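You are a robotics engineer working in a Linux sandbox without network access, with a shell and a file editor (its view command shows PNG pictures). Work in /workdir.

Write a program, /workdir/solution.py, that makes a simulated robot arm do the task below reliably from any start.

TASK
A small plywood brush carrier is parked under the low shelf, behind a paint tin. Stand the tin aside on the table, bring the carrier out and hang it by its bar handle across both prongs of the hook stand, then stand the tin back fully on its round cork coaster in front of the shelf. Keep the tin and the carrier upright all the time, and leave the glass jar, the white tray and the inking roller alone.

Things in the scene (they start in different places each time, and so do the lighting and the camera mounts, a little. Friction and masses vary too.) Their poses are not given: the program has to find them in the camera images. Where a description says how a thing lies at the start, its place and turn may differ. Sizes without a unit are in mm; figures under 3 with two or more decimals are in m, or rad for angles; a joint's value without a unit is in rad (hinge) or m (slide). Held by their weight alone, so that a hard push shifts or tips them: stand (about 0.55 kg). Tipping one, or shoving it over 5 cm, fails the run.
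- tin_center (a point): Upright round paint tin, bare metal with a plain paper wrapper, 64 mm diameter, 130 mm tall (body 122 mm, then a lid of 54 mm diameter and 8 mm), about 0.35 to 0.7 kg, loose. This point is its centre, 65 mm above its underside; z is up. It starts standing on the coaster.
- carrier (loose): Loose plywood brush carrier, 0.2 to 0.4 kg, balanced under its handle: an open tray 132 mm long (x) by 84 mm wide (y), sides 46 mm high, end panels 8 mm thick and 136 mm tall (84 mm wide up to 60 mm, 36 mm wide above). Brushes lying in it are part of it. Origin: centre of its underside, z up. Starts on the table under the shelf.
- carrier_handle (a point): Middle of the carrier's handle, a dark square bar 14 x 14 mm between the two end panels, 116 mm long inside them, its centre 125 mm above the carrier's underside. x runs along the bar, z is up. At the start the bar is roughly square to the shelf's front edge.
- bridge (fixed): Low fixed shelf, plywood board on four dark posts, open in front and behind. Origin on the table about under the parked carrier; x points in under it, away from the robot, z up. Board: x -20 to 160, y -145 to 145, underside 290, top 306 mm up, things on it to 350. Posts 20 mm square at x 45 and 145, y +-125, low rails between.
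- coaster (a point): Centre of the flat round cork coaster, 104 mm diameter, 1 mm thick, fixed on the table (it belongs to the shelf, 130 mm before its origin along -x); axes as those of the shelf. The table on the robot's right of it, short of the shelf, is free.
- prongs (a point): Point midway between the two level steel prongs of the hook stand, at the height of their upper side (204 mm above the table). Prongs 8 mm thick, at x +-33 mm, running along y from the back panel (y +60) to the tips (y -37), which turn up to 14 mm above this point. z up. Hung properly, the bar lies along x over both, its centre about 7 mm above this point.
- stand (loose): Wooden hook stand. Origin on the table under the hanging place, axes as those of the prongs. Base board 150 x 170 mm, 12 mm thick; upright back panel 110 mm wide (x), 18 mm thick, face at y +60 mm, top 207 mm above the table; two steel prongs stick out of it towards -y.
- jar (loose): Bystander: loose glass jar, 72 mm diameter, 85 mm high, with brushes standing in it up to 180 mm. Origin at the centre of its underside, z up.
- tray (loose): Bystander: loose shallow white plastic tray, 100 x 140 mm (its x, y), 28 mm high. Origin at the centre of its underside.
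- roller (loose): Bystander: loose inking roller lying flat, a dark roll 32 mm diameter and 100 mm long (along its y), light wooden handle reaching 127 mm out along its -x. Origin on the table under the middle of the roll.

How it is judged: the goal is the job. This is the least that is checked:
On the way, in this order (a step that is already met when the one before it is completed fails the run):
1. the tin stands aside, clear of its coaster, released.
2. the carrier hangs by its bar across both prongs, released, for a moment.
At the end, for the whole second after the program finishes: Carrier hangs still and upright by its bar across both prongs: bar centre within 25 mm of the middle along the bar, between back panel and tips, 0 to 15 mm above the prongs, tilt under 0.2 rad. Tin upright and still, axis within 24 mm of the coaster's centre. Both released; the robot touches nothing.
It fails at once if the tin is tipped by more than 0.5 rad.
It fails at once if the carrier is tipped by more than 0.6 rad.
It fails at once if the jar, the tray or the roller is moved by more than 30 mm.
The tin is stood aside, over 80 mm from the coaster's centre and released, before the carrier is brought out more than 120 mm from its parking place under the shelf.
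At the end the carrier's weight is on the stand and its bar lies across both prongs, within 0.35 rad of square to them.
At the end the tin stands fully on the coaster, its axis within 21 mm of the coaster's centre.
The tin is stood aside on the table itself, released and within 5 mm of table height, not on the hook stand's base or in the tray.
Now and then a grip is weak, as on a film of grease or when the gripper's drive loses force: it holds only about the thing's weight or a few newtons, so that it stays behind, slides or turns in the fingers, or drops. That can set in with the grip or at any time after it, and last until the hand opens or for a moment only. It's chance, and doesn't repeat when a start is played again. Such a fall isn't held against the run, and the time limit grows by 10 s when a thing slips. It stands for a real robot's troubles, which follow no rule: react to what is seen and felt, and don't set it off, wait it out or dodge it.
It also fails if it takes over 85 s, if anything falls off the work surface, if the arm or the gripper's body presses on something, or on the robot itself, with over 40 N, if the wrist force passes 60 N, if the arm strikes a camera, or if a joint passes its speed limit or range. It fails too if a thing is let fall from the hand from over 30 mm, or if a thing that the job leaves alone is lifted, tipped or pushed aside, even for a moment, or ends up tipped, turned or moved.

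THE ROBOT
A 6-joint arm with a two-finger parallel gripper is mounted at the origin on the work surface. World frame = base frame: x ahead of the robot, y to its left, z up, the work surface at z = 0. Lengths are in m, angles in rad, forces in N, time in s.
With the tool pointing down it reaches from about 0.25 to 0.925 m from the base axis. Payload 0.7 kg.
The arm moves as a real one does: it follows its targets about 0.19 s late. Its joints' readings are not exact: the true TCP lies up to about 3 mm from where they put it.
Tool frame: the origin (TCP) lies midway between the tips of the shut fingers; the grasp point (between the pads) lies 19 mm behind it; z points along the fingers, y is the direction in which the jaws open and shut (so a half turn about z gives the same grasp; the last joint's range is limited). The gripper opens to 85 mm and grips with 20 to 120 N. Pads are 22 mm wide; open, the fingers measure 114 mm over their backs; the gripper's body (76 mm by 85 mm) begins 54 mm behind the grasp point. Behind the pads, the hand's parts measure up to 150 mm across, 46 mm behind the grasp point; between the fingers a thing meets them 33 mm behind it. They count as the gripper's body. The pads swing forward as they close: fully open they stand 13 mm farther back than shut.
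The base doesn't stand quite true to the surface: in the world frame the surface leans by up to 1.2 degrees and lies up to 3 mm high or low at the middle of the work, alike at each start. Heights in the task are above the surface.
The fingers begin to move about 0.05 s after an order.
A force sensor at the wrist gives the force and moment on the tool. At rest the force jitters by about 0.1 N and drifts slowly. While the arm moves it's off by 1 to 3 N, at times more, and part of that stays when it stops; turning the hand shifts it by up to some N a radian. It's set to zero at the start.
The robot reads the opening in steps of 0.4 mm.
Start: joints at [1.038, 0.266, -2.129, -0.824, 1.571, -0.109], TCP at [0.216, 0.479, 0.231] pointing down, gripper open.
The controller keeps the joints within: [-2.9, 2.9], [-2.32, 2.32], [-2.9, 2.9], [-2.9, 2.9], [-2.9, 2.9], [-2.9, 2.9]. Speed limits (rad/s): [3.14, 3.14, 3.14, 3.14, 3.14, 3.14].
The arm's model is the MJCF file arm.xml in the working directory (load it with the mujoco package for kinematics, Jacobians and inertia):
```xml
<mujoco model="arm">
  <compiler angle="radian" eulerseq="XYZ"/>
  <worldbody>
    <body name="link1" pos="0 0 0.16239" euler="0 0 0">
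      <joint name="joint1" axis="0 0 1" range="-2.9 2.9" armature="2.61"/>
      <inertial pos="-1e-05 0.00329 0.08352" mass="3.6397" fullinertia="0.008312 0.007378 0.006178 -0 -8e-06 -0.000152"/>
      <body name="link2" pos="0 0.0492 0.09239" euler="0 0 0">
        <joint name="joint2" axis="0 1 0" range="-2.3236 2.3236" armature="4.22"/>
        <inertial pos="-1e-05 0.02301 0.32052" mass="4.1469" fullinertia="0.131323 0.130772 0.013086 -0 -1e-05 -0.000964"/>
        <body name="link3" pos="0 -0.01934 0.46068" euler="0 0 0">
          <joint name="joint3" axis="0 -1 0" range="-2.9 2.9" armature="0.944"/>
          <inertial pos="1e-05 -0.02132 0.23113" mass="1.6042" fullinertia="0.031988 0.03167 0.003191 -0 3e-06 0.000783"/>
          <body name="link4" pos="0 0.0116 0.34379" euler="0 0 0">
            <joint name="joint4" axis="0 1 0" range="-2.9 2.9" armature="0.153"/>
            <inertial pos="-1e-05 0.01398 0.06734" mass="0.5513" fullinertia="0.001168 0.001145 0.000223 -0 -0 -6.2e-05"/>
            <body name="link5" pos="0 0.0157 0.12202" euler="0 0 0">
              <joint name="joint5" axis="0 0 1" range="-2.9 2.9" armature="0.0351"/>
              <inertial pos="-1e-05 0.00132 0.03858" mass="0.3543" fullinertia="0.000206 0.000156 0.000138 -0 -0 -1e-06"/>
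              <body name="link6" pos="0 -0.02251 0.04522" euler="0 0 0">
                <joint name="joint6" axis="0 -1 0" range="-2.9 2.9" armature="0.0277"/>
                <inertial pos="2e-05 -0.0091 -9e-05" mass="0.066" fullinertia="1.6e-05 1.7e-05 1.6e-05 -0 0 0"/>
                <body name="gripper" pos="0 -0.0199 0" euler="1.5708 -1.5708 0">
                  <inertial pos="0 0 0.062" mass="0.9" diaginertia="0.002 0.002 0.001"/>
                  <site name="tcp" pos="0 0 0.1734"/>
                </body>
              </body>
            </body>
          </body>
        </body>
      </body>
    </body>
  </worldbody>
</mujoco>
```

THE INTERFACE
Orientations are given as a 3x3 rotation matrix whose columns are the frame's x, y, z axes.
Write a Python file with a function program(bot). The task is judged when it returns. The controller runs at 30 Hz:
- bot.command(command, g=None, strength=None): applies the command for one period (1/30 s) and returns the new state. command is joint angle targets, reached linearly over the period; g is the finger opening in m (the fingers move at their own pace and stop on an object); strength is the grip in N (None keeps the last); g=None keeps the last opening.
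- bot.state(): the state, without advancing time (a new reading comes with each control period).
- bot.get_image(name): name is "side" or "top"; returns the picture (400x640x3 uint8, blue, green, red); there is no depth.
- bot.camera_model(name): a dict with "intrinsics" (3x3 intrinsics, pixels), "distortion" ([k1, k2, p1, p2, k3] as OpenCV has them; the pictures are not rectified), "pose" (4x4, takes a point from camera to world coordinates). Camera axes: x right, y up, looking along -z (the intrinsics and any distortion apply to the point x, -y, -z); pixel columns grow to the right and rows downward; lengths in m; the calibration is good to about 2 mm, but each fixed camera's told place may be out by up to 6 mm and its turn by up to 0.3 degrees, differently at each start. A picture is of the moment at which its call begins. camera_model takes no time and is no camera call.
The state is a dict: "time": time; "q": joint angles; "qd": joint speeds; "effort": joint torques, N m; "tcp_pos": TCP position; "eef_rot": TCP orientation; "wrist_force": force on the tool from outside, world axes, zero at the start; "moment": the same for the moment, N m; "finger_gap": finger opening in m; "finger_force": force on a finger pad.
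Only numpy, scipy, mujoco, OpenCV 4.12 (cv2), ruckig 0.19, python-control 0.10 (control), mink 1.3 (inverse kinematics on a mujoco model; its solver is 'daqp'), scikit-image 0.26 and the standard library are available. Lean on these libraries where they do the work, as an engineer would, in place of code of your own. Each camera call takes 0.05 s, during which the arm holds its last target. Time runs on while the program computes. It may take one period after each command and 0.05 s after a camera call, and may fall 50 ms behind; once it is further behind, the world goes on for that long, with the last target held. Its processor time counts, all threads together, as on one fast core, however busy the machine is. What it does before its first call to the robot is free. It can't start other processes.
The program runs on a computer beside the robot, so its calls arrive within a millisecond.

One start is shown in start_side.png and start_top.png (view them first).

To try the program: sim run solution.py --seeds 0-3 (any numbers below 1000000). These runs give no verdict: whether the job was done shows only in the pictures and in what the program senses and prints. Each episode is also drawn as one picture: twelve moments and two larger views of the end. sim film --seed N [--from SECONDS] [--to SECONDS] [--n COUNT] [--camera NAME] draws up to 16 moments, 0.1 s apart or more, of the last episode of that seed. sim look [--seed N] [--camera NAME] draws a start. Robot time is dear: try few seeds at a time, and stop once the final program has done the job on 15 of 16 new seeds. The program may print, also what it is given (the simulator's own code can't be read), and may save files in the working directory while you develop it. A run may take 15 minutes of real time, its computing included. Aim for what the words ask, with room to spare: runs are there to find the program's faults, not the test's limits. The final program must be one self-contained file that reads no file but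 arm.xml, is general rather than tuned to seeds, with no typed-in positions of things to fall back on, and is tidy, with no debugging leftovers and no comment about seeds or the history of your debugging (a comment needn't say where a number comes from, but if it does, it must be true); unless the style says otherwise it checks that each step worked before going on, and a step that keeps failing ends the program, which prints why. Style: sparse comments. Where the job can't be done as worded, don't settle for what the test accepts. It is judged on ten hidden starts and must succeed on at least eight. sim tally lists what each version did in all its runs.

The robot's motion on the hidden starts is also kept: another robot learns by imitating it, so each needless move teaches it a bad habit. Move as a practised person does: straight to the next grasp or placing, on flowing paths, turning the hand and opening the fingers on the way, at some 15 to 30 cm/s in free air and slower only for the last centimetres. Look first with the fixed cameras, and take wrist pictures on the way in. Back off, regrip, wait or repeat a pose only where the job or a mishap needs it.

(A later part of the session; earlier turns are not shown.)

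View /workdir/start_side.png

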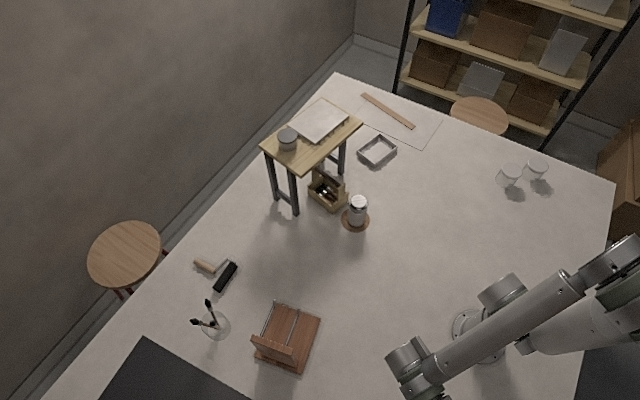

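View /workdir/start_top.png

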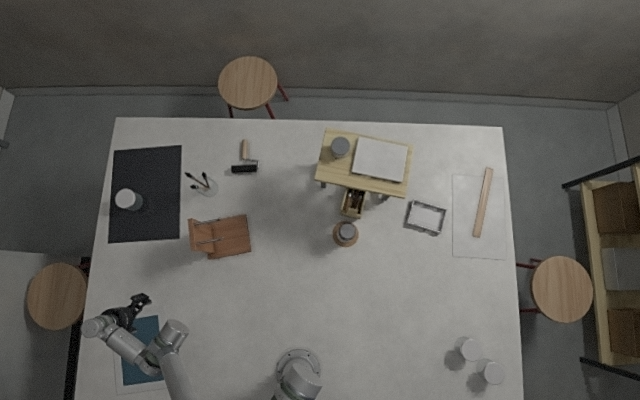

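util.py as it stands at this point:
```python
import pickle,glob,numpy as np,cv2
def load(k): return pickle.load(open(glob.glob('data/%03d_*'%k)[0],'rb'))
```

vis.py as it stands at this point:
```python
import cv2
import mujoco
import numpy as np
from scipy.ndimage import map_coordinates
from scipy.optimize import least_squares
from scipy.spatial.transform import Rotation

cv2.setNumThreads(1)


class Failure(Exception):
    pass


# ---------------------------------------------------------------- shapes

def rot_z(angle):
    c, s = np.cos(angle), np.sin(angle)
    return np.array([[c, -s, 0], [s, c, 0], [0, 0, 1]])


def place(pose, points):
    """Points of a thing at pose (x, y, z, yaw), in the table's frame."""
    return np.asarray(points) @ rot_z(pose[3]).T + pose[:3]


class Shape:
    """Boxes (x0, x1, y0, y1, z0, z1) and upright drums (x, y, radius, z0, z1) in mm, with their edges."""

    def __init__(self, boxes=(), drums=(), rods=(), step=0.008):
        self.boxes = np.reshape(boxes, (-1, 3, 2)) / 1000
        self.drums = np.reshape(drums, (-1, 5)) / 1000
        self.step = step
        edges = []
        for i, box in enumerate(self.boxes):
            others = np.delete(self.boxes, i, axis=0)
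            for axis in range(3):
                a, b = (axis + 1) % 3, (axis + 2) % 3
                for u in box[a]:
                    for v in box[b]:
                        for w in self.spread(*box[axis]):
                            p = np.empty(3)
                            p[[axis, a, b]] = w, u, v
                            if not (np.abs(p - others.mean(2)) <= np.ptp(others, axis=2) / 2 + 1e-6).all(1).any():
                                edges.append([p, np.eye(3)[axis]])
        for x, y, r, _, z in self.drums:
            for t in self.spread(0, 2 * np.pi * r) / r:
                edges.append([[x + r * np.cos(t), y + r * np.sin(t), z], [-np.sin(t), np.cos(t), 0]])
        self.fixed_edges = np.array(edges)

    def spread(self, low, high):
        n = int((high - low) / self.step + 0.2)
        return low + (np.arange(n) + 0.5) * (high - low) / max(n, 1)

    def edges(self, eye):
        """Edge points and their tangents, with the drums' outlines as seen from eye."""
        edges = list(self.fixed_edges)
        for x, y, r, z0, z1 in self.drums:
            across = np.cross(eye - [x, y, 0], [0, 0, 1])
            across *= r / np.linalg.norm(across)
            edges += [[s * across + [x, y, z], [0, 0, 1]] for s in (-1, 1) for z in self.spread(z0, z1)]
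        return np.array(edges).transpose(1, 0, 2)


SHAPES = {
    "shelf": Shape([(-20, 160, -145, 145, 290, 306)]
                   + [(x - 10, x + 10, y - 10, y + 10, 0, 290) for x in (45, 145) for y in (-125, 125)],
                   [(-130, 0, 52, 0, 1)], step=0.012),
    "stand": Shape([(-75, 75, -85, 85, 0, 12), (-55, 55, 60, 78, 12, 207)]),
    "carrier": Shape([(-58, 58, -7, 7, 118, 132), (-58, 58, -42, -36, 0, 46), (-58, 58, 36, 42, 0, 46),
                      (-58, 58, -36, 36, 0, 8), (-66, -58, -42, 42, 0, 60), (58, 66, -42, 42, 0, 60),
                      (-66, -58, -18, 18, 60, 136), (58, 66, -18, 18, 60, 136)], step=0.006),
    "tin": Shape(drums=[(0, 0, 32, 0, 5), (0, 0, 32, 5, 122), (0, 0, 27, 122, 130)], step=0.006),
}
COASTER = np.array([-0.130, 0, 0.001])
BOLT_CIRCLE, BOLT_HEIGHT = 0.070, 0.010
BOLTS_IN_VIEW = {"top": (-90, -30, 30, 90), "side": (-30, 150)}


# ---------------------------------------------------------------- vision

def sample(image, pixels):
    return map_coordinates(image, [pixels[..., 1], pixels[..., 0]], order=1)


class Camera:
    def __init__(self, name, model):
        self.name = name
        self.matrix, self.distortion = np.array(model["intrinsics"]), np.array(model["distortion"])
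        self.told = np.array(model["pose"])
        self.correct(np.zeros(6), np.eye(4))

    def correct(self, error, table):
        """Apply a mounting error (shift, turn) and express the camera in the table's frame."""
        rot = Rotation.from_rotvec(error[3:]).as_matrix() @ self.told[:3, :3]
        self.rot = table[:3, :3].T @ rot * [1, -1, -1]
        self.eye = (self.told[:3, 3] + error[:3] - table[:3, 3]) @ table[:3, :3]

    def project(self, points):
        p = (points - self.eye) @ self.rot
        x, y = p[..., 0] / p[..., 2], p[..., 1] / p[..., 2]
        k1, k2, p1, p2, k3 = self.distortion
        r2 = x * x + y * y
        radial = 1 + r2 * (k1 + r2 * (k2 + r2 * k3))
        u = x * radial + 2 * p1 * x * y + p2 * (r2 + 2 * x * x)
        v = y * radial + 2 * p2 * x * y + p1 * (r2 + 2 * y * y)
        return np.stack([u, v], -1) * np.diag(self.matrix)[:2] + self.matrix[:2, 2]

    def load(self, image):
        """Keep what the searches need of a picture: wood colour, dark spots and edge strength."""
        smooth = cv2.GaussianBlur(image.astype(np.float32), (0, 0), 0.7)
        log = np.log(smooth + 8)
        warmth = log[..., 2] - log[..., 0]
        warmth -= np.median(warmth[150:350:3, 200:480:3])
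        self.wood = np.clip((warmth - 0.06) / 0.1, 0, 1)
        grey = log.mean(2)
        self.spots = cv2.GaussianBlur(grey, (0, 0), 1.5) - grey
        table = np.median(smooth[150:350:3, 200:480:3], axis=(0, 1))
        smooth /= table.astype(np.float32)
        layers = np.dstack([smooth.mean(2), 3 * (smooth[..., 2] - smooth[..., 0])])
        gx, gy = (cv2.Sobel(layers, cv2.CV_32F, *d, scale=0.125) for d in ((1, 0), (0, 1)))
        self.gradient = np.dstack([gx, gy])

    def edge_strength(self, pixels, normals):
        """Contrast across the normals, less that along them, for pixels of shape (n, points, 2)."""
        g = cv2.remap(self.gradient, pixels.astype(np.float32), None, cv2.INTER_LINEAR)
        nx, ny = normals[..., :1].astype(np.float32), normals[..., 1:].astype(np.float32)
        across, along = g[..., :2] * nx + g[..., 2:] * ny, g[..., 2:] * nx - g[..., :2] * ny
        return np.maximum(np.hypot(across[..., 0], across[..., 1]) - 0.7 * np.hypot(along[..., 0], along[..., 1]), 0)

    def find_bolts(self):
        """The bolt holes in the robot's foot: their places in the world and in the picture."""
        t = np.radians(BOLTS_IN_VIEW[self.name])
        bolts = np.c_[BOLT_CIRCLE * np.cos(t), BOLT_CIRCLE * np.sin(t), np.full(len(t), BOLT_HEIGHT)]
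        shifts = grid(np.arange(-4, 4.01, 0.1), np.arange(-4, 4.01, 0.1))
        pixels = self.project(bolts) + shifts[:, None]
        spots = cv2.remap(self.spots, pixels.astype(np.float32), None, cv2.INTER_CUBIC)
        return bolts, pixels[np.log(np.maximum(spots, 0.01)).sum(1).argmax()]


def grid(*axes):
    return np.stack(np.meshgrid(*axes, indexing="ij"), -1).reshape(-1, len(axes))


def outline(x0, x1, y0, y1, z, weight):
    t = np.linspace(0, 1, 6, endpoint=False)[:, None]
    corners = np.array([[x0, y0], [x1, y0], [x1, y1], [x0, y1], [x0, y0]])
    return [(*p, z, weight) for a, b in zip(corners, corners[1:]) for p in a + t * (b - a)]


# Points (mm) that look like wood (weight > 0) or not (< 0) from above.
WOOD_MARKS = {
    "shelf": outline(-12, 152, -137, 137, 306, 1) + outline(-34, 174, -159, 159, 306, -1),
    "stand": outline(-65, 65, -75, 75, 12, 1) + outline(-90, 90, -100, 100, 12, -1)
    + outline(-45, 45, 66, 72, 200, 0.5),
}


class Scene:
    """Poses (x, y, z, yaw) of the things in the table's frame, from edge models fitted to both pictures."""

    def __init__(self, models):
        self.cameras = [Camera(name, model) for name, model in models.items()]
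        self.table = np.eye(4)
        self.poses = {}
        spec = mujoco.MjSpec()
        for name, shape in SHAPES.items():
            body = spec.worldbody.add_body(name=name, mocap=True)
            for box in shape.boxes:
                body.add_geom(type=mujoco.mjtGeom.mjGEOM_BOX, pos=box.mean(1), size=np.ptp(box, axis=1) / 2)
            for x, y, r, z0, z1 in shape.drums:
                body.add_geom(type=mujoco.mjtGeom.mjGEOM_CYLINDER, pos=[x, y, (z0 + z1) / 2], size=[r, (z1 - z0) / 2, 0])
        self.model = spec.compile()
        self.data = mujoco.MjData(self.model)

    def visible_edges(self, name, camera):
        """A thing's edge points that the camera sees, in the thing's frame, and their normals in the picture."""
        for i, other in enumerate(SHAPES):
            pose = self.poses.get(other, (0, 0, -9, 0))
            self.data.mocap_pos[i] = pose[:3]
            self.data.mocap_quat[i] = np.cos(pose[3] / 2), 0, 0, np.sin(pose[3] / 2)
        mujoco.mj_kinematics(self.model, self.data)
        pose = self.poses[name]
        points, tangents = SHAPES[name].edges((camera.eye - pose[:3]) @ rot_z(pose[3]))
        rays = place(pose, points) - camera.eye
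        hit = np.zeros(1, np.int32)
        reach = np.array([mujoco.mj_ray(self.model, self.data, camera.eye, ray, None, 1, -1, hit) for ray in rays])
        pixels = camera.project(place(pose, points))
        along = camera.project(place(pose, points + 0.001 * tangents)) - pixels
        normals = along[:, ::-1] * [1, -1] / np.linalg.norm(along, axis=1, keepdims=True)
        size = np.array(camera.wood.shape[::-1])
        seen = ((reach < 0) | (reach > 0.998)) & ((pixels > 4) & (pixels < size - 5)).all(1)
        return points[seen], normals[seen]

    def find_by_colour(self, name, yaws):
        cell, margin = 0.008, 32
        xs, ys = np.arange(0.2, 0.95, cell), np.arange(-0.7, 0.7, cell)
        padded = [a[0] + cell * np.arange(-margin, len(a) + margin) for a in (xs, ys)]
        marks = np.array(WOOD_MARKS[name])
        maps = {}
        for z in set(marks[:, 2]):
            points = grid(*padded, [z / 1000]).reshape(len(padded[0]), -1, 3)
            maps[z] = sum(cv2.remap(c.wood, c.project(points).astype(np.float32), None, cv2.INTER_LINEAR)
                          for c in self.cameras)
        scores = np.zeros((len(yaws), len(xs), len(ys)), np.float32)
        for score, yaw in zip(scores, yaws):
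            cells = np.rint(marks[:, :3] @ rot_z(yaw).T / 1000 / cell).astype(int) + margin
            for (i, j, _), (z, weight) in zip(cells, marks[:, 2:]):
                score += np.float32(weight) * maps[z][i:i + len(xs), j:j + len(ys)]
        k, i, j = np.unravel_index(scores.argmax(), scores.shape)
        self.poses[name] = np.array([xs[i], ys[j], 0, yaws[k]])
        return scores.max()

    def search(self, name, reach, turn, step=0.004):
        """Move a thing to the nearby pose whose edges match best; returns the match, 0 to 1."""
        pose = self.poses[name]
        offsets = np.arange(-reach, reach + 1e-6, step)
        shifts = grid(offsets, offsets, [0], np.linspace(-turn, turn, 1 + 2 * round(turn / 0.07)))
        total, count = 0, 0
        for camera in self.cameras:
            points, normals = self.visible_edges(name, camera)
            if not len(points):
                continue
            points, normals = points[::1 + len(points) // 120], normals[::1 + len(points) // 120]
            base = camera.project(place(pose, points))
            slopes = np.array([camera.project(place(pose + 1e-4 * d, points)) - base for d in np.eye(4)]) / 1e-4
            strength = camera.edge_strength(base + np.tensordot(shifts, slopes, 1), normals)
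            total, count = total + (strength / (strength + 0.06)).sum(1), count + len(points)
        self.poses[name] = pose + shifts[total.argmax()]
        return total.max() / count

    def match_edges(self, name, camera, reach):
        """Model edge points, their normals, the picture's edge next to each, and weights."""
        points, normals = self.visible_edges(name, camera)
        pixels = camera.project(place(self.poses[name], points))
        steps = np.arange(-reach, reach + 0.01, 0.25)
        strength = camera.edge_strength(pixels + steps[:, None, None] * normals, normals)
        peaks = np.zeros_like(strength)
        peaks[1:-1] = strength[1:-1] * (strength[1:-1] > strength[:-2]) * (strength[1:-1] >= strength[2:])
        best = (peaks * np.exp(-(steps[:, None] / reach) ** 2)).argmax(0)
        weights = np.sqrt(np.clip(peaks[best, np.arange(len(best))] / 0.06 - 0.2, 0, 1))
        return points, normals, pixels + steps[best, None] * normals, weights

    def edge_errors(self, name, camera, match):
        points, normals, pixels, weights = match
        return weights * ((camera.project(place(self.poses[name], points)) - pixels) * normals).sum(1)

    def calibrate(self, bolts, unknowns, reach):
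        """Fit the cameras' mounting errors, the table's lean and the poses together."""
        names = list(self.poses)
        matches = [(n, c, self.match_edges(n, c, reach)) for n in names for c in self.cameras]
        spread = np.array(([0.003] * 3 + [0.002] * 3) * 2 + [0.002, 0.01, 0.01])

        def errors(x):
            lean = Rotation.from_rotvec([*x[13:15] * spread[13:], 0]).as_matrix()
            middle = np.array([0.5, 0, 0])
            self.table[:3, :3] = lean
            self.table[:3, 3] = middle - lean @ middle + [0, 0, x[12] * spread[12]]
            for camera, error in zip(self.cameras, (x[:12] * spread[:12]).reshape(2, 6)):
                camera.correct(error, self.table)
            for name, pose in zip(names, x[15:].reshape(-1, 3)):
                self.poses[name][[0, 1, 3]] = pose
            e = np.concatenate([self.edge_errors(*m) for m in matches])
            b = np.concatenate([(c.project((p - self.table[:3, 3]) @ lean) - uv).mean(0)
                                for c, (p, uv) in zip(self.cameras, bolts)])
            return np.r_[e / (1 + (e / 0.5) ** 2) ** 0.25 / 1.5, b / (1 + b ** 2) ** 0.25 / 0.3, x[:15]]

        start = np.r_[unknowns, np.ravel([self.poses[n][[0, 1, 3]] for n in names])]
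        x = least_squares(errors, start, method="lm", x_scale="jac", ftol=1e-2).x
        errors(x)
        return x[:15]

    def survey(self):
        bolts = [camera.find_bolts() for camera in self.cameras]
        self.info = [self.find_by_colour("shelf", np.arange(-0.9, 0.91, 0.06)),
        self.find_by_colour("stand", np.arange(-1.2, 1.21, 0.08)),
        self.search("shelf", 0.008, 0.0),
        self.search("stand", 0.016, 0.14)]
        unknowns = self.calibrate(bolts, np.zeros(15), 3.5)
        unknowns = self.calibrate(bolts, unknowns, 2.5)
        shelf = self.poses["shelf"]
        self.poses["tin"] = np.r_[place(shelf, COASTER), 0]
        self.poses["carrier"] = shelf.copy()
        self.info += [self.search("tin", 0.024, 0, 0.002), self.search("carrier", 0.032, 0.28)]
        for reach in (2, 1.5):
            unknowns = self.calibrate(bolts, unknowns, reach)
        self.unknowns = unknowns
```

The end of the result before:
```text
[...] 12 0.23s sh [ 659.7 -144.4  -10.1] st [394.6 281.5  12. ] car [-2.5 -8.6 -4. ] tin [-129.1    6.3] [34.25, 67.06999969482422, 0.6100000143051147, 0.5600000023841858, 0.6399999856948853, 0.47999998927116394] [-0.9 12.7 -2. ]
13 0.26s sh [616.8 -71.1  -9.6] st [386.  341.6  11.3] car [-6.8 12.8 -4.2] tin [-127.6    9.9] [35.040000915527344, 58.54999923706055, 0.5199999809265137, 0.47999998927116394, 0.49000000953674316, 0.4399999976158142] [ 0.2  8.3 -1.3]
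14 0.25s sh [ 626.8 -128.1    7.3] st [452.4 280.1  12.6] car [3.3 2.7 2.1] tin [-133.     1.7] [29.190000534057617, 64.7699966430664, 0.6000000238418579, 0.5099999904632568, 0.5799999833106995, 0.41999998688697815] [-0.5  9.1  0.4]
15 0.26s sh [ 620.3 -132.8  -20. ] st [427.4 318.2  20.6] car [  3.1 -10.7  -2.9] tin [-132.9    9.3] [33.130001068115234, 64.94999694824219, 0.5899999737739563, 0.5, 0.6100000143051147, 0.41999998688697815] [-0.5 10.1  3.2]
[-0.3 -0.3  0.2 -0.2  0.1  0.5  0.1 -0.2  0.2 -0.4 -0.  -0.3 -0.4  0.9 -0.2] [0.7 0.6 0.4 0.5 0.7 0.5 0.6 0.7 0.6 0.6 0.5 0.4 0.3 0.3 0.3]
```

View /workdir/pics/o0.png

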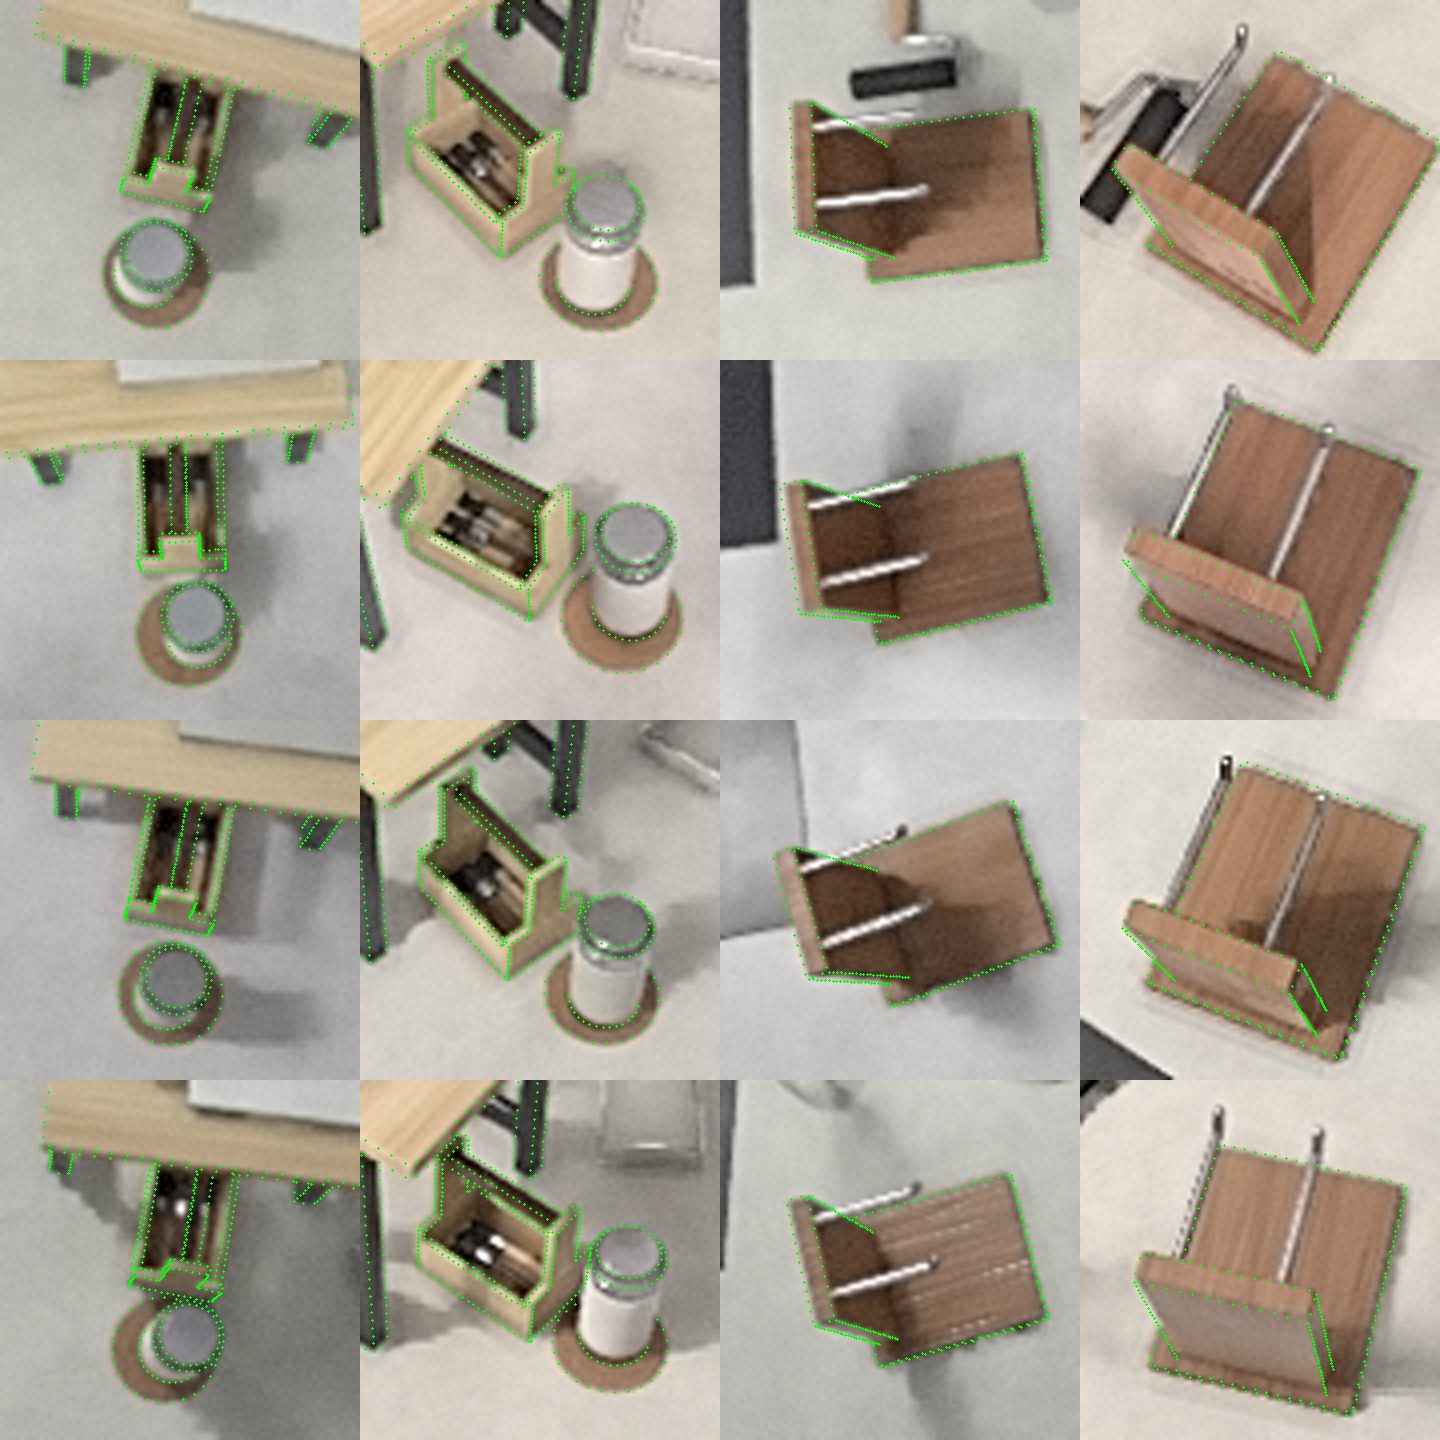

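```bash
cd /workdir; sed -i 's/method="lm", x_scale="jac", ftol=1e-2/x_scale="jac", ftol=1e-4, max_nfev=12/' vis.py; OMP_NUM_THREADS=1 python tv.py vis "range(16)" | sed 's/\[[0-9]*\.[0-9]\{5,\}.*\] \[/[/'
cat > t2.py <<'E'
from util import *
import vis as V
for dy in (-4,-2,0,2,4,6):
  V.SHAPES['stand']=V.Shape([(-75, 75, -85+dy, 85+dy, 0, 12), (-55, 55, 60, 78, 12, 207)]);E=[];U=[]
  for k in range(16):
    d=load(k);sc=V.Scene({n:d[n][1] for n in ('top','side')})
    for c in sc.cameras:c.load(d[c.name][0])
    sc.survey();U.append(sc.unknowns[12:])
    e=np.concatenate([sc.edge_errors('stand',c,m)[m[3]>.7] for c in sc.cameras for m in [sc.match_edges('stand',c,1.5)]]);E.append([np.abs(e).mean(),len(e)])
  print(dy,np.mean(E,0),np.mean(U,0),np.std(U,0))
E
OMP_NUM_THREADS=1 python t2.py
```

```text
0 0.39s sh [ 658.3 -206.   -16. ] st [561.5 295.4   6.4] car [ 5.4 12.9  1.3] tin [-132.5    9. ] [-1.4 11.3  0.1]
1 0.40s sh [658.1 -36.3   3. ] st [464.5 316.3  11.8] car [-1.7 -3.2 -1.9] tin [-132.    -9.6] [-1.  12.  -3.8]
2 0.30s sh [ 646.4 -190.8  -12.9] st [483.1 351.2  15.4] car [ 3.   4.8 -4. ] tin [-134.8    3. ] [ 0.4 11.6 -1.4]
3 0.38s sh [ 631.4 -212.8   -2. ] st [496.7 266.3  21.4] car [-7.4 -3.8 -4.1] tin [-129.6   -5.9] [-0.3  9.5  3.8]
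4 0.40s sh [ 671.4 -182.9  -13.3] st [503.3 282.1  10.2] car [ 2.2 -3.5 -3.6] tin [-128.1    0.9] [-2.3 11.8 -0.8]
5 0.36s sh [ 629.6 -129.3   -7.8] st [450.  294.6  19.8] car [-5.3 -3.5 -4.2] tin [-140.3    9.9] [-1.1 10.6 -1.9]
6 0.32s sh [ 642.  -168.9   -1.8] st [404.8 387.8  18.1] car [ 7.9  4.3 -4. ] tin [-131.8   -6.1] [-0.3  4.3 -8.3]
7 0.38s sh [ 677.1 -129.   -14.2] st [392.2 328.9  13.6] car [-3.8 12.   3.5] tin [-129.6   -0.1] [33.0, 66.41000366210938, 0.550000011920929, 0.5099999904632568, 0.5400000214576721, 0.46000000834465027] [-1.   5.7 -1.8]
8 0.44s sh [627.  -55.4   7.1] st [393.8 317.8  11.2] car [ 6.4 -2.9 -1.6] tin [-139.1   -0.5] [ 0.2 10.4 -2.4]
9 0.38s sh [ 633.3 -233.5   -9. ] st [413.9 337.2  18.6] car [ 2.6 13.6  3.5] tin [-139.8    0.4] [-0.6  8.9 -1. ]
10 0.31s sh [ 649.5 -231.   -19.7] st [455.  303.   21.5] car [  4.  -11.3   4. ] tin [-135.3    8.7] [-1.2 12.3 -0.7]
11 0.42s sh [ 612.3 -190.   -15.4] st [458.5 320.1  18.6] car [-3.9 11.9 -4.1] tin [-126.2    1.3] [-0.9 11.3 -5.9]
12 0.43s sh [ 659.7 -144.7  -10.1] st [394.7 281.8  11.9] car [-2.8 -7.7 -3.9] tin [-127.9    6.8] [34.25, 67.06999969482422, 0.6100000143051147, 0.5600000023841858, 0.6399999856948853, 0.4699999988079071] [-0.9 10.7 -2.5]
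13 0.39s sh [616.8 -70.9  -9.6] st [386.  341.3  11.2] car [-6.7 12.7 -4.2] tin [-127.3    9.9] [ 0.3  9.2 -1. ]
14 0.38s sh [ 626.8 -128.3    7.2] st [452.5 280.3  12.6] car [4.  3.4 3.4] tin [-132.3    2.2] [-0.4  7.3  0. ]
15 0.45s sh [ 620.2 -132.8  -20. ] st [427.3 318.4  20.6] car [  1.5 -10.4  -2.1] tin [-134.2   10.3] [-0.5 10.3  3.6]
[-0.3 -0.3  0.2 -0.2  0.1  0.5  0.1 -0.2  0.2 -0.5 -0.  -0.4 -0.4  1.  -0.1] [0.7 0.6 0.4 0.5 0.7 0.5 0.5 0.8 0.5 0.6 0.5 0.5 0.3 0.2 0.3]
-4 [  0.46002878 278.875     ] [-0.30565945  0.4010386  -0.31148334] [0.34359404 0.27896696 0.29602808]
-2 [  0.46341936 293.75      ] [-0.34747879  0.81331731 -0.18501972] [0.33636274 0.36209925 0.31458408]
0 [  0.46012821 318.5625    ] [-0.35354026  0.98272387 -0.14890806] [0.33407883 0.22312482 0.28887772]
2 [  0.44293924 338.4375    ] [-0.35539873  0.97298875 -0.2018294 ] [0.34505327 0.21062634 0.27964526]
4 [  0.40756235 344.125     ] [-0.32412069  0.76065056 -0.290816  ] [0.38011349 0.20949446 0.24822049]
6 [  0.39752155 344.0625    ] [-0.23918798  0.52911225 -0.37410761] [0.39409871 0.19262469 0.21525242]
```

```bash
cd /workdir; sed -i 's/for dy in (.*):/for dy in (5,7,8,10,12):/' t2.py; OMP_NUM_THREADS=1 python t2.py
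cat > t3.py <<'E'
from util import *
import vis as V
np.set_printoptions(suppress=True,linewidth=200,precision=1)
for k in range(16):
    d=load(k);sc=V.Scene({n:d[n][1] for n in ('top','side')})
    for c in sc.cameras:c.load(d[c.name][0])
    sc.survey();p0=sc.poses['carrier'].copy();out=[]
    for dyaw in (-.05,0,.05):
      sc.poses['carrier']=p0+[0,0,0,dyaw]
      for r in (2,1.5,1.5,1.5):
        ms=[('carrier',c,sc.match_edges('carrier',c,r)) for c in sc.cameras]
        def f(x):
            sc.poses['carrier'][[0,1,3]]=x;return np.concatenate([sc.edge_errors(*m) for m in ms])
        f(V.least_squares(f,sc.poses['carrier'][[0,1,3]],loss='soft_l1',f_scale=.5,x_scale='jac').x)
      out.append((sc.poses['carrier']-p0)[[0,1,3]]*[1e3,1e3,57.3])
    print(k,round((p0[3]-sc.poses['shelf'][3])*57.3,1),*out)
E
OMP_NUM_THREADS=1 python t3.py
```

```text
5 [  0.3997053 345.       ] [-0.27546494  0.66057922 -0.29191094] [0.39378574 0.19429997 0.21042267]
7 [  0.40732988 343.125     ] [-0.2139203   0.40949622 -0.40927747] [0.38594041 0.20766257 0.22389577]
8 [  0.42514098 341.8125    ] [-0.20256595  0.2836648  -0.4801072 ] [0.37937358 0.20065444 0.24051567]
10 [  0.48092653 336.9375    ] [-0.22102736  0.01595154 -0.53275054] [0.34700047 0.23607564 0.24057558]
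12 [  0.52193291 322.1875    ] [-0.27651291 -0.18426007 -0.6208023 ] [0.34510789 0.25671591 0.2441603 ]
0 1.3 [-1.5  1.2  1. ] [-1.5  1.3  1.1] [-1.5  1.3  1.1]
1 -1.9 [-1.7  0.9  0.7] [-1.8  0.9  0.7] [-1.8  0.9  0.7]
2 -4.0 [-2.   2.6 -0.4] [-1.9  2.6 -0.3] [-2.   2.6 -0.4]
3 -4.1 [0.7 1.7 0.5] [0.7 1.7 0.6] [1.1 1.7 0.8]
4 -3.6 [-0.8 -0.2 -0.1] [-0.9 -0.   0. ] [-0.9 -0.1  0. ]
5 -4.2 [-2.1  0.7  0.2] [-2.1  0.6  0.2] [-2.1  0.6  0.2]
6 -4.0 [-0.2  0.6  2.5] [-0.3  0.6  2.4] [-0.3  0.6  2.4]
7 3.5 [-0.2  0.1  0.2] [-0.2  0.1  0.2] [-0.1  0.1  0.2]
8 -1.6 [-0.2  0.2  0.2] [-0.2  0.2  0.2] [-0.3  0.2  0.2]
9 3.5 [ 0.1 -0.1 -0.1] [0.1 0.  0.1] [0.1 0.1 0.2]
10 4.0 [-3.8  2.5 -1.5] [-3.5  2.6 -1.3] [-3.5  2.6 -1.2]
11 -4.1 [-1.2  1.2  0.5] [-0.8  1.3  0.9] [-0.8  1.3  0.9]
12 -3.9 [-0.3 -0.2 -0.1] [-0.2  0.4  0.4] [0.1 0.3 0.4]
13 -4.2 [-0.5  1.1  0.2] [-0.5  1.1  0.2] [-0.4  1.1  0.2]
14 3.4 [-1.1 -0.5 -1.6] [-1.1 -0.4 -1.5] [-1.2 -0.6 -1.7]
15 -2.1 [-0.8  0.5  0.4] [-0.9  0.6  0.4] [-0.9  0.6  0.4]
```

```bash
cd /workdir; python - <<'E'
s=open('vis.py').read()
s=s.replace("(-75, 75, -85, 85, 0, 12)","(-75, 75, -80, 90, 0, 12)").replace("outline(-65, 65, -75, 75, 12, 1) + outline(-90, 90, -100, 100, 12, -1)","outline(-65, 65, -70, 80, 12, 1) + outline(-90, 90, -95, 105, 12, -1)")
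s=s.replace("    def calibrate(",'''    def refine(self, name):
        for reach in (2.5, 2, 1.5, 1.5):
            matches = [(name, c, self.match_edges(name, c, reach)) for c in self.cameras]

            def errors(pose):
                self.poses[name][[0, 1, 3]] = pose
                return np.concatenate([self.edge_errors(*m) for m in matches] + [pose - start])

            start = self.poses[name][[0, 1, 3]]
            errors(least_squares(errors, start, loss="soft_l1", f_scale=0.5, x_scale=[1, 1, 15], ftol=1e-4).x)

    def calibrate(''')
s=s.replace("        for reach in (2, 1.5):\n",'''        self.refine("tin")
        self.refine("carrier")
        for reach in (2, 1.5, 1.5):
''')
open('vis.py','w').write(s)
E
OMP_NUM_THREADS=1 python tv.py vis "range(16)" | sed 's/\[[0-9]*\.[0-9]\{5,\}.*\] \[/[/'
cat > mot.py <<'E'


# ---------------------------------------------------------------- motion

PERIOD = 1 / 30
GRASP_DEPTH = 0.019
ACCELERATION = 0.7
METRIC = np.array([1, 1, 1, 0.2, 0.2])


def hand_rotation(yaw, tilt):
    return Rotation.from_euler("ZY", [yaw, -tilt]).as_matrix() * [1, -1, -1]


def plan(start, legs):
    """Hand poses, one a period, along legs (pose, speed, corner) whose corners are rounded off."""
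    poses = np.array([start] + [leg[0] for leg in legs]) * METRIC
    lengths = np.linalg.norm(np.diff(poses, axis=0), axis=1) + 1e-9
    path, limits = [poses[:1]], [[0.0]]
    for i, (_, speed, corner) in enumerate(legs):
        here, last = poses[i + 1], i + 1 == len(legs)
        enter = here + (poses[i] - here) * (0 if last else min(corner / lengths[i], 0.5 if i else 1))
        t = np.linspace(0, 1, 41)[1:, None]
        path.append(path[-1][-1] + t * (enter - path[-1][-1]))
        limits.append(np.full(len(t), speed))
        if not last:
            leave = here + (poses[i + 2] - here) * min(corner / lengths[i + 1], 0.5)
            path.append((1 - t) ** 2 * enter + 2 * t * (1 - t) * here + t ** 2 * leave)
            limits.append(np.linspace(speed, legs[i + 1][1], len(t)))
    path, limits = np.vstack(path), np.concatenate(limits)
    along = np.r_[0, np.cumsum(np.linalg.norm(np.diff(path, axis=0), axis=1) + 1e-9)]
    s, ds = np.linspace(0, along[-1], int(along[-1] / 0.001) + 4, retstep=True)
    path, limits = interp1d(along, path, axis=0)(s), np.interp(s, along, limits)
    bend = np.linalg.norm(np.gradient(np.gradient(path, ds, axis=0), ds, axis=0), axis=1)
    squared = np.minimum(limits ** 2, ACCELERATION / (bend + 1e-6))
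    squared[[0, -1]] = 0
    ramp = 2 * ACCELERATION * s
    squared = np.minimum.accumulate(squared - ramp) + ramp
    squared = np.minimum.accumulate((squared + ramp)[::-1])[::-1] - ramp
    speeds = np.sqrt(np.maximum(squared, 1e-12))
    times = np.r_[0, np.cumsum(2 * ds / (speeds[1:] + speeds[:-1]))]
    ticks = np.arange(-PERIOD, times[-1] + 3 * PERIOD, PERIOD)
    progress = uniform_filter1d(np.interp(ticks, times, s), 5, mode="nearest")
    return interp1d(s, path, axis=0)(np.clip(progress, 0, s[-1])) / METRIC


class Arm:
    """Moves the hand through poses (x, y, z, yaw, tilt) of the grasp point in the table's frame."""

    def __init__(self, bot, model, table):
        self.bot, self.table = bot, table
        self.state = bot.state()
        self.joints = mink.Configuration(model, np.array(self.state["q"]))
        self.task = mink.FrameTask("tcp", "site", position_cost=1.0, orientation_cost=0.3)
        self.target = self.pose()
        self.opening, self.strength = 0.085, 40

    def pose(self):
        rot = self.table[:3, :3].T @ self.state["eef_rot"]
        tcp = (self.state["tcp_pos"] - self.table[:3, 3]) @ self.table[:3, :3]
        yaw = np.arctan2(rot[0, 1], -rot[1, 1])
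        return np.r_[tcp - GRASP_DEPTH * rot[:, 2], yaw, np.arcsin(rot[:, 2] @ rot_z(yaw)[:, 0])]

    def step(self, target=None):
        if target is not None:
            self.target = np.array(target)
            goal = np.eye(4)
            goal[:3, :3] = hand_rotation(*target[3:])
            goal[:3, 3] = target[:3] + GRASP_DEPTH * goal[:3, 2]
            self.task.set_target(mink.SE3.from_matrix(self.table @ goal))
            for _ in range(2):
                velocity = mink.solve_ik(self.joints, [self.task], PERIOD, "daqp", damping=1e-6)
                self.joints.integrate_inplace(velocity, PERIOD)
        self.state = self.bot.command(self.joints.q, g=self.opening, strength=self.strength)
        LOG.append(np.r_[self.state["time"], self.target, self.pose(), self.state["wrist_force"], self.state["moment"], self.state["finger_gap"], self.state["finger_force"], self.opening, self.state["q"]])
E
cat > probe_t.py <<'E'
import mink
from scipy.interpolate import interp1d
from scipy.ndimage import uniform_filter1d
LOG=[]
def program(bot):
    model=mujoco.MjModel.from_xml_path("arm.xml")
    sc=Scene({n:bot.camera_model(n) for n in("top","side")})
    for c in sc.cameras:c.load(bot.get_image(c.name))
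    sc.survey(); print(sc.unknowns[12:]*[2,10,10], sc.table)
    a=Arm(bot,model,np.eye(4)); a.step(); print(a.state['time'])
    def go(*legs):
        for p in plan(a.target,legs): a.step(p)
    go(([.3,.3,.31,.7,0],.3,.1),([.38,0.0,.12,0,0],.3,.05),([.38,0,.12,0,0],.3,0))
    for i in range(15):a.step()
    a.opening=0
    for i in range(30):a.step()
    for x,y in ((.35,.1),(.42,-.4),(.54,-.37)):
        go(([*a.target[:2],.2,0,0],.25,.05),([x-.02,y,.2,0,0],.25,.05),([x,y,.04,0,0],.25,0)) if x<.5 and y<0 else go(([*a.target[:2],.07,0,0],.2,.02),([x,y,.07,0,0],.2,.02),([x,y,.04,0,0],.2,0))
        for i in range(12):a.step()
        f0=a.state['wrist_force'][2]
        while a.state['wrist_force'][2]-f0<4 and a.target[2]>0: a.step(a.target-[0,0,.0004,0,0])
        print('touch',a.state['tcp_pos'],'vision z',(sc.table@[x,y,0,1])[2])
        for i in range(10):a.step()
    go(([*a.target[:2],.07,0,0],.2,0))
    a.opening=.085
    for i in range(25):a.step()
    np.save('log.npy',LOG)
E
cat vis.py mot.py probe_t.py > probe.py; sim run probe.py --seeds 1
```

```text
0 0.46s sh [ 657.9 -206.2  -16. ] st [561.8 293.4   6.1] car [ 3.3 13.9  2.5] tin [-131.5    8.7] [-1.2  6.  -2.4]
1 0.39s sh [658.3 -37.1   2.9] st [465.3 312.8  11.4] car [-3.4 -1.9 -0.8] tin [-131.8   -9. ] [-1.1  6.2 -5.4]
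2 0.40s sh [ 646.4 -191.4  -13. ] st [483.9 349.1  15.1] car [ 0.5  7.6 -4. ] tin [-135.3    3.4] [ 0.3  5.9 -3.4]
3 0.46s sh [ 631.7 -213.4   -2.1] st [498.6 263.1  21.5] car [-6.9 -0.7 -2.9] tin [-129.3   -5. ] [-0.   2.4 -2. ]
4 0.57s sh [ 671.  -183.1  -13.4] st [503.5 280.6  10.1] car [ 1.2 -3.7 -3.8] tin [-128.1    1. ] [-2.4  8.4 -2.6]
5 0.38s sh [ 629.4 -129.4   -7.9] st [450.9 292.8  19.7] car [-6.8 -3.1 -3.8] tin [-139.9    9.5] [-1.1  5.  -5.7]
6 0.40s sh [ 641.8 -168.9   -1.8] st [405.8 384.2  18.4] car [ 7.5  5.  -1.5] tin [-130.7   -8.3] [ 0.3  3.3 -7.9]
7 0.47s sh [ 677.4 -129.   -14.3] st [392.6 324.4  13.5] car [-4.  12.1  3.7] tin [-129.5   -0.2] [33.0, 66.83999633789062, 0.550000011920929, 0.5299999713897705, 0.5400000214576721, 0.46000000834465027] [-0.9  5.8 -2.6]
8 0.42s sh [627.1 -55.4   7.2] st [394.8 313.1  11. ] car [ 6.1 -2.6 -1.2] tin [-139.2   -0.2] [ 0.1 10.6 -2.9]
9 0.43s sh [ 632.8 -233.5   -9. ] st [414.1 336.1  18.7] car [ 2.7 13.6  3.1] tin [-139.9    1. ] [-0.6  5.8 -2.9]
10 0.39s sh [ 649.5 -231.1  -19.7] st [456.1 300.6  21.6] car [-0.8 -9.9  2.7] tin [-136.5    8.8] [-1.1  6.8 -4.4]
11 0.40s sh [ 612.2 -190.   -15.4] st [460.  316.4  18.3] car [-4.8 13.1 -3.1] tin [-125.8    1.4] [-0.8  9.4 -7.4]
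12 0.43s sh [ 659.3 -144.9  -10.1] st [395.5 278.1  11.8] car [-3.1 -6.6 -3.4] tin [-128.3    7. ] [34.25, 67.29000091552734, 0.6100000143051147, 0.5799999833106995, 0.6399999856948853, 0.47999998927116394] [-0.9  8.4 -3.3]
13 0.45s sh [616.7 -71.4  -9.7] st [386.6 338.2  10.7] car [-7.3 13.8 -3.9] tin [-126.9   10.1] [ 0.6  5.6 -1.7]
14 0.49s sh [ 626.7 -128.2    7.4] st [453.1 276.3  13.2] car [2.6 3.  1.5] tin [-133.1    2.3] [-0.   7.5 -0.3]
15 0.46s sh [ 620.2 -133.1  -20.1] st [428.7 314.6  20.5] car [ 0.1 -9.9 -1.6] tin [-134.2   10.2] [-0.3  7.5  2. ]
[-0.2 -0.3  0.1 -0.2  0.2  0.4  0.  -0.3  0.2 -0.4 -0.1 -0.3 -0.3  0.7 -0.3] [0.8 0.6 0.4 0.5 0.7 0.5 0.5 0.8 0.4 0.6 0.5 0.5 0.4 0.2 0.2]
seed 1: ran (23.99 s, 0.36 s of it while the program computed)
  peaks (forces smoothed over 0.04 s; joint_speed as a share of its limit): {'wrist_N': 45.11, 'joint_speed': 0.48}
  printed:
    [-1.12927647  5.82023448 -5.87405626] [[ 9.99982748e-01 -1.70940950e-05 -5.87398932e-03  8.62608509e-06]
     [-1.70940950e-05  9.99983063e-01 -5.82016815e-03  8.54704750e-06]
     [ 5.87398932e-03  5.82016815e-03  9.99965810e-01 -4.06627113e-03]
     [ 0.00000000e+00  0.00000000e+00  0.00000000e+00  1.00000000e+00]]
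    0.4917
    touch [ 0.35007484  0.1000452  -0.00262908] vision z -0.0014283580529876874
    touch [ 0.42008955 -0.40012256 -0.00694878] vision z -0.003927262876369487
    touch [ 0.54003007 -0.37004387 -0.00642361] vision z -0.0030477791136345506
seed 1 drawn, picture: /workdir/pics/film_17_1.png
1 run
```

```bash
cd /workdir; python -c "import matplotlib" ; cat > pl.py <<'E'
import numpy as np,cv2,sys
def plot(L,groups,name,t0=0,t1=99):
    L=L[(L[:,0]>=t0)&(L[:,0]<=t1)];t=L[:,0];W,H=1500,190;out=[]
    for title,Y in groups(L):
        im=np.full((H,W,3),255,np.uint8);Y=np.atleast_2d(Y.T);lo,hi=Y.min(),Y.max()+1e-9
        X=lambda t_:(t_-t[0])/(t[-1]-t[0])*(W-1)
        for s in range(int(t[0])+1,int(t[-1])+1): cv2.line(im,(int(X(s)),0),(int(X(s)),H),(225,)*3);cv2.putText(im,str(s),(int(X(s)),H-3),0,.35,(0,0,0))
        y0=int(H-10-(0-lo)/(hi-lo)*(H-20));cv2.line(im,(0,y0),(W,y0),(200,)*3)
        for y,c in zip(Y,[(0,0,220),(0,160,0),(220,0,0),(0,0,0),(200,0,200)]):
            cv2.polylines(im,[np.c_[X(t),H-10-(y-lo)/(hi-lo)*(H-20)].astype(np.int32)],0,c,1,cv2.LINE_AA)
        cv2.putText(im,'%s [%.3f, %.3f]'%(title,lo,hi),(5,14),0,.5,(0,0,0));out.append(im)
    cv2.imwrite(name,np.vstack(out))
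if __name__=='__main__':
    L=np.load(sys.argv[1]);r=[float(a) for a in sys.argv[2:]]
    plot(L,lambda L:[('pos',L[:,6:9]),('speed',np.c_[np.linalg.norm(np.gradient(L[:,1:4],L[:,0],axis=0),axis=1),np.linalg.norm(np.gradient(L[:,6:9],L[:,0],axis=0),axis=1)]),('force',np.clip(L[:,11:14],-12,15)),('moment',np.clip(L[:,14:17],-1,1)),('gap',L[:,[17,19]]),('ff',L[:,18])],'pics/p.png',*r)
E
python pl.py log.npy; python -c "
import numpy as np
np.set_printoptions(suppress=True,linewidth=200,precision=4)
L=np.load('log.npy');i=np.argmax(L[:,13]>4);print(L[i-4:i+12][:,[0,3,8,11,12,13]])
for d in range(4,8): print(d,np.abs(L[d:150,6:9]-L[:150-d,1:4]).max(0))
i=np.argmax(L[:,19]==0);print(L[i:i+30,17]);print(L[-26:,17])"
```

View /workdir/pics/p.png

View /workdir/pics/film_17_1.png

```text
[[  8.5583   0.0156   0.0177  -2.5601  -0.016    0.0894]
 [  8.5917   0.0152   0.0173  -2.4458   0.1834   0.057 ]
 [  8.625    0.0148   0.0169  -2.1999   0.1936   0.1994]
 [  8.6583   0.0144   0.0165  -2.7123   0.038   -0.0258]
 [  8.6917   0.014    0.0164 -10.0142  -0.4278  13.6381]
 [  8.725    0.014    0.0163 -18.373   -1.2911  26.4777]
 [  8.7583   0.014    0.0163 -22.071   -1.74    33.0046]
 [  8.7917   0.014    0.0163 -22.2902  -1.5631  34.3536]
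 [  8.825    0.014    0.0163 -23.1676  -1.992   36.5612]
 [  8.8583   0.014    0.0163 -23.6221  -2.0213  37.7329]
 [  8.8917   0.014    0.0163 -23.6843  -2.1617  38.6113]
 [  8.925    0.014    0.0163 -24.1821  -1.9688  39.0774]
 [  8.9583   0.014    0.0163 -24.2807  -1.8989  39.3068]
 [  8.9917   0.014    0.0163 -24.1792  -1.8304  39.4633]
 [  9.025    0.014    0.0163 -24.1774  -1.9903  39.5956]
 [  9.0583   0.0141   0.0163 -24.4117  -2.0109  39.6675]]
4 [0.0041 0.0109 0.0098]
5 [0.0012 0.004  0.0052]
6 [0.0036 0.0063 0.004 ]
7 [0.0072 0.0136 0.0084]
[0.0849 0.0838 0.0796 0.075  0.0705 0.0659 0.061  0.0561 0.0512 0.0459 0.0409 0.0356 0.0303 0.025  0.0197 0.0144 0.0091 0.0042 0.0004 0.     0.     0.     0.     0.     0.     0.     0.     0.
 0.     0.    ]
[0.     0.     0.0015 0.0061 0.011  0.0159 0.0208 0.0258 0.0307 0.0356 0.0409 0.0459 0.0508 0.0557 0.0606 0.0652 0.0701 0.0747 0.0788 0.0834 0.0849 0.0849 0.0849 0.0849 0.0849 0.0849]
```

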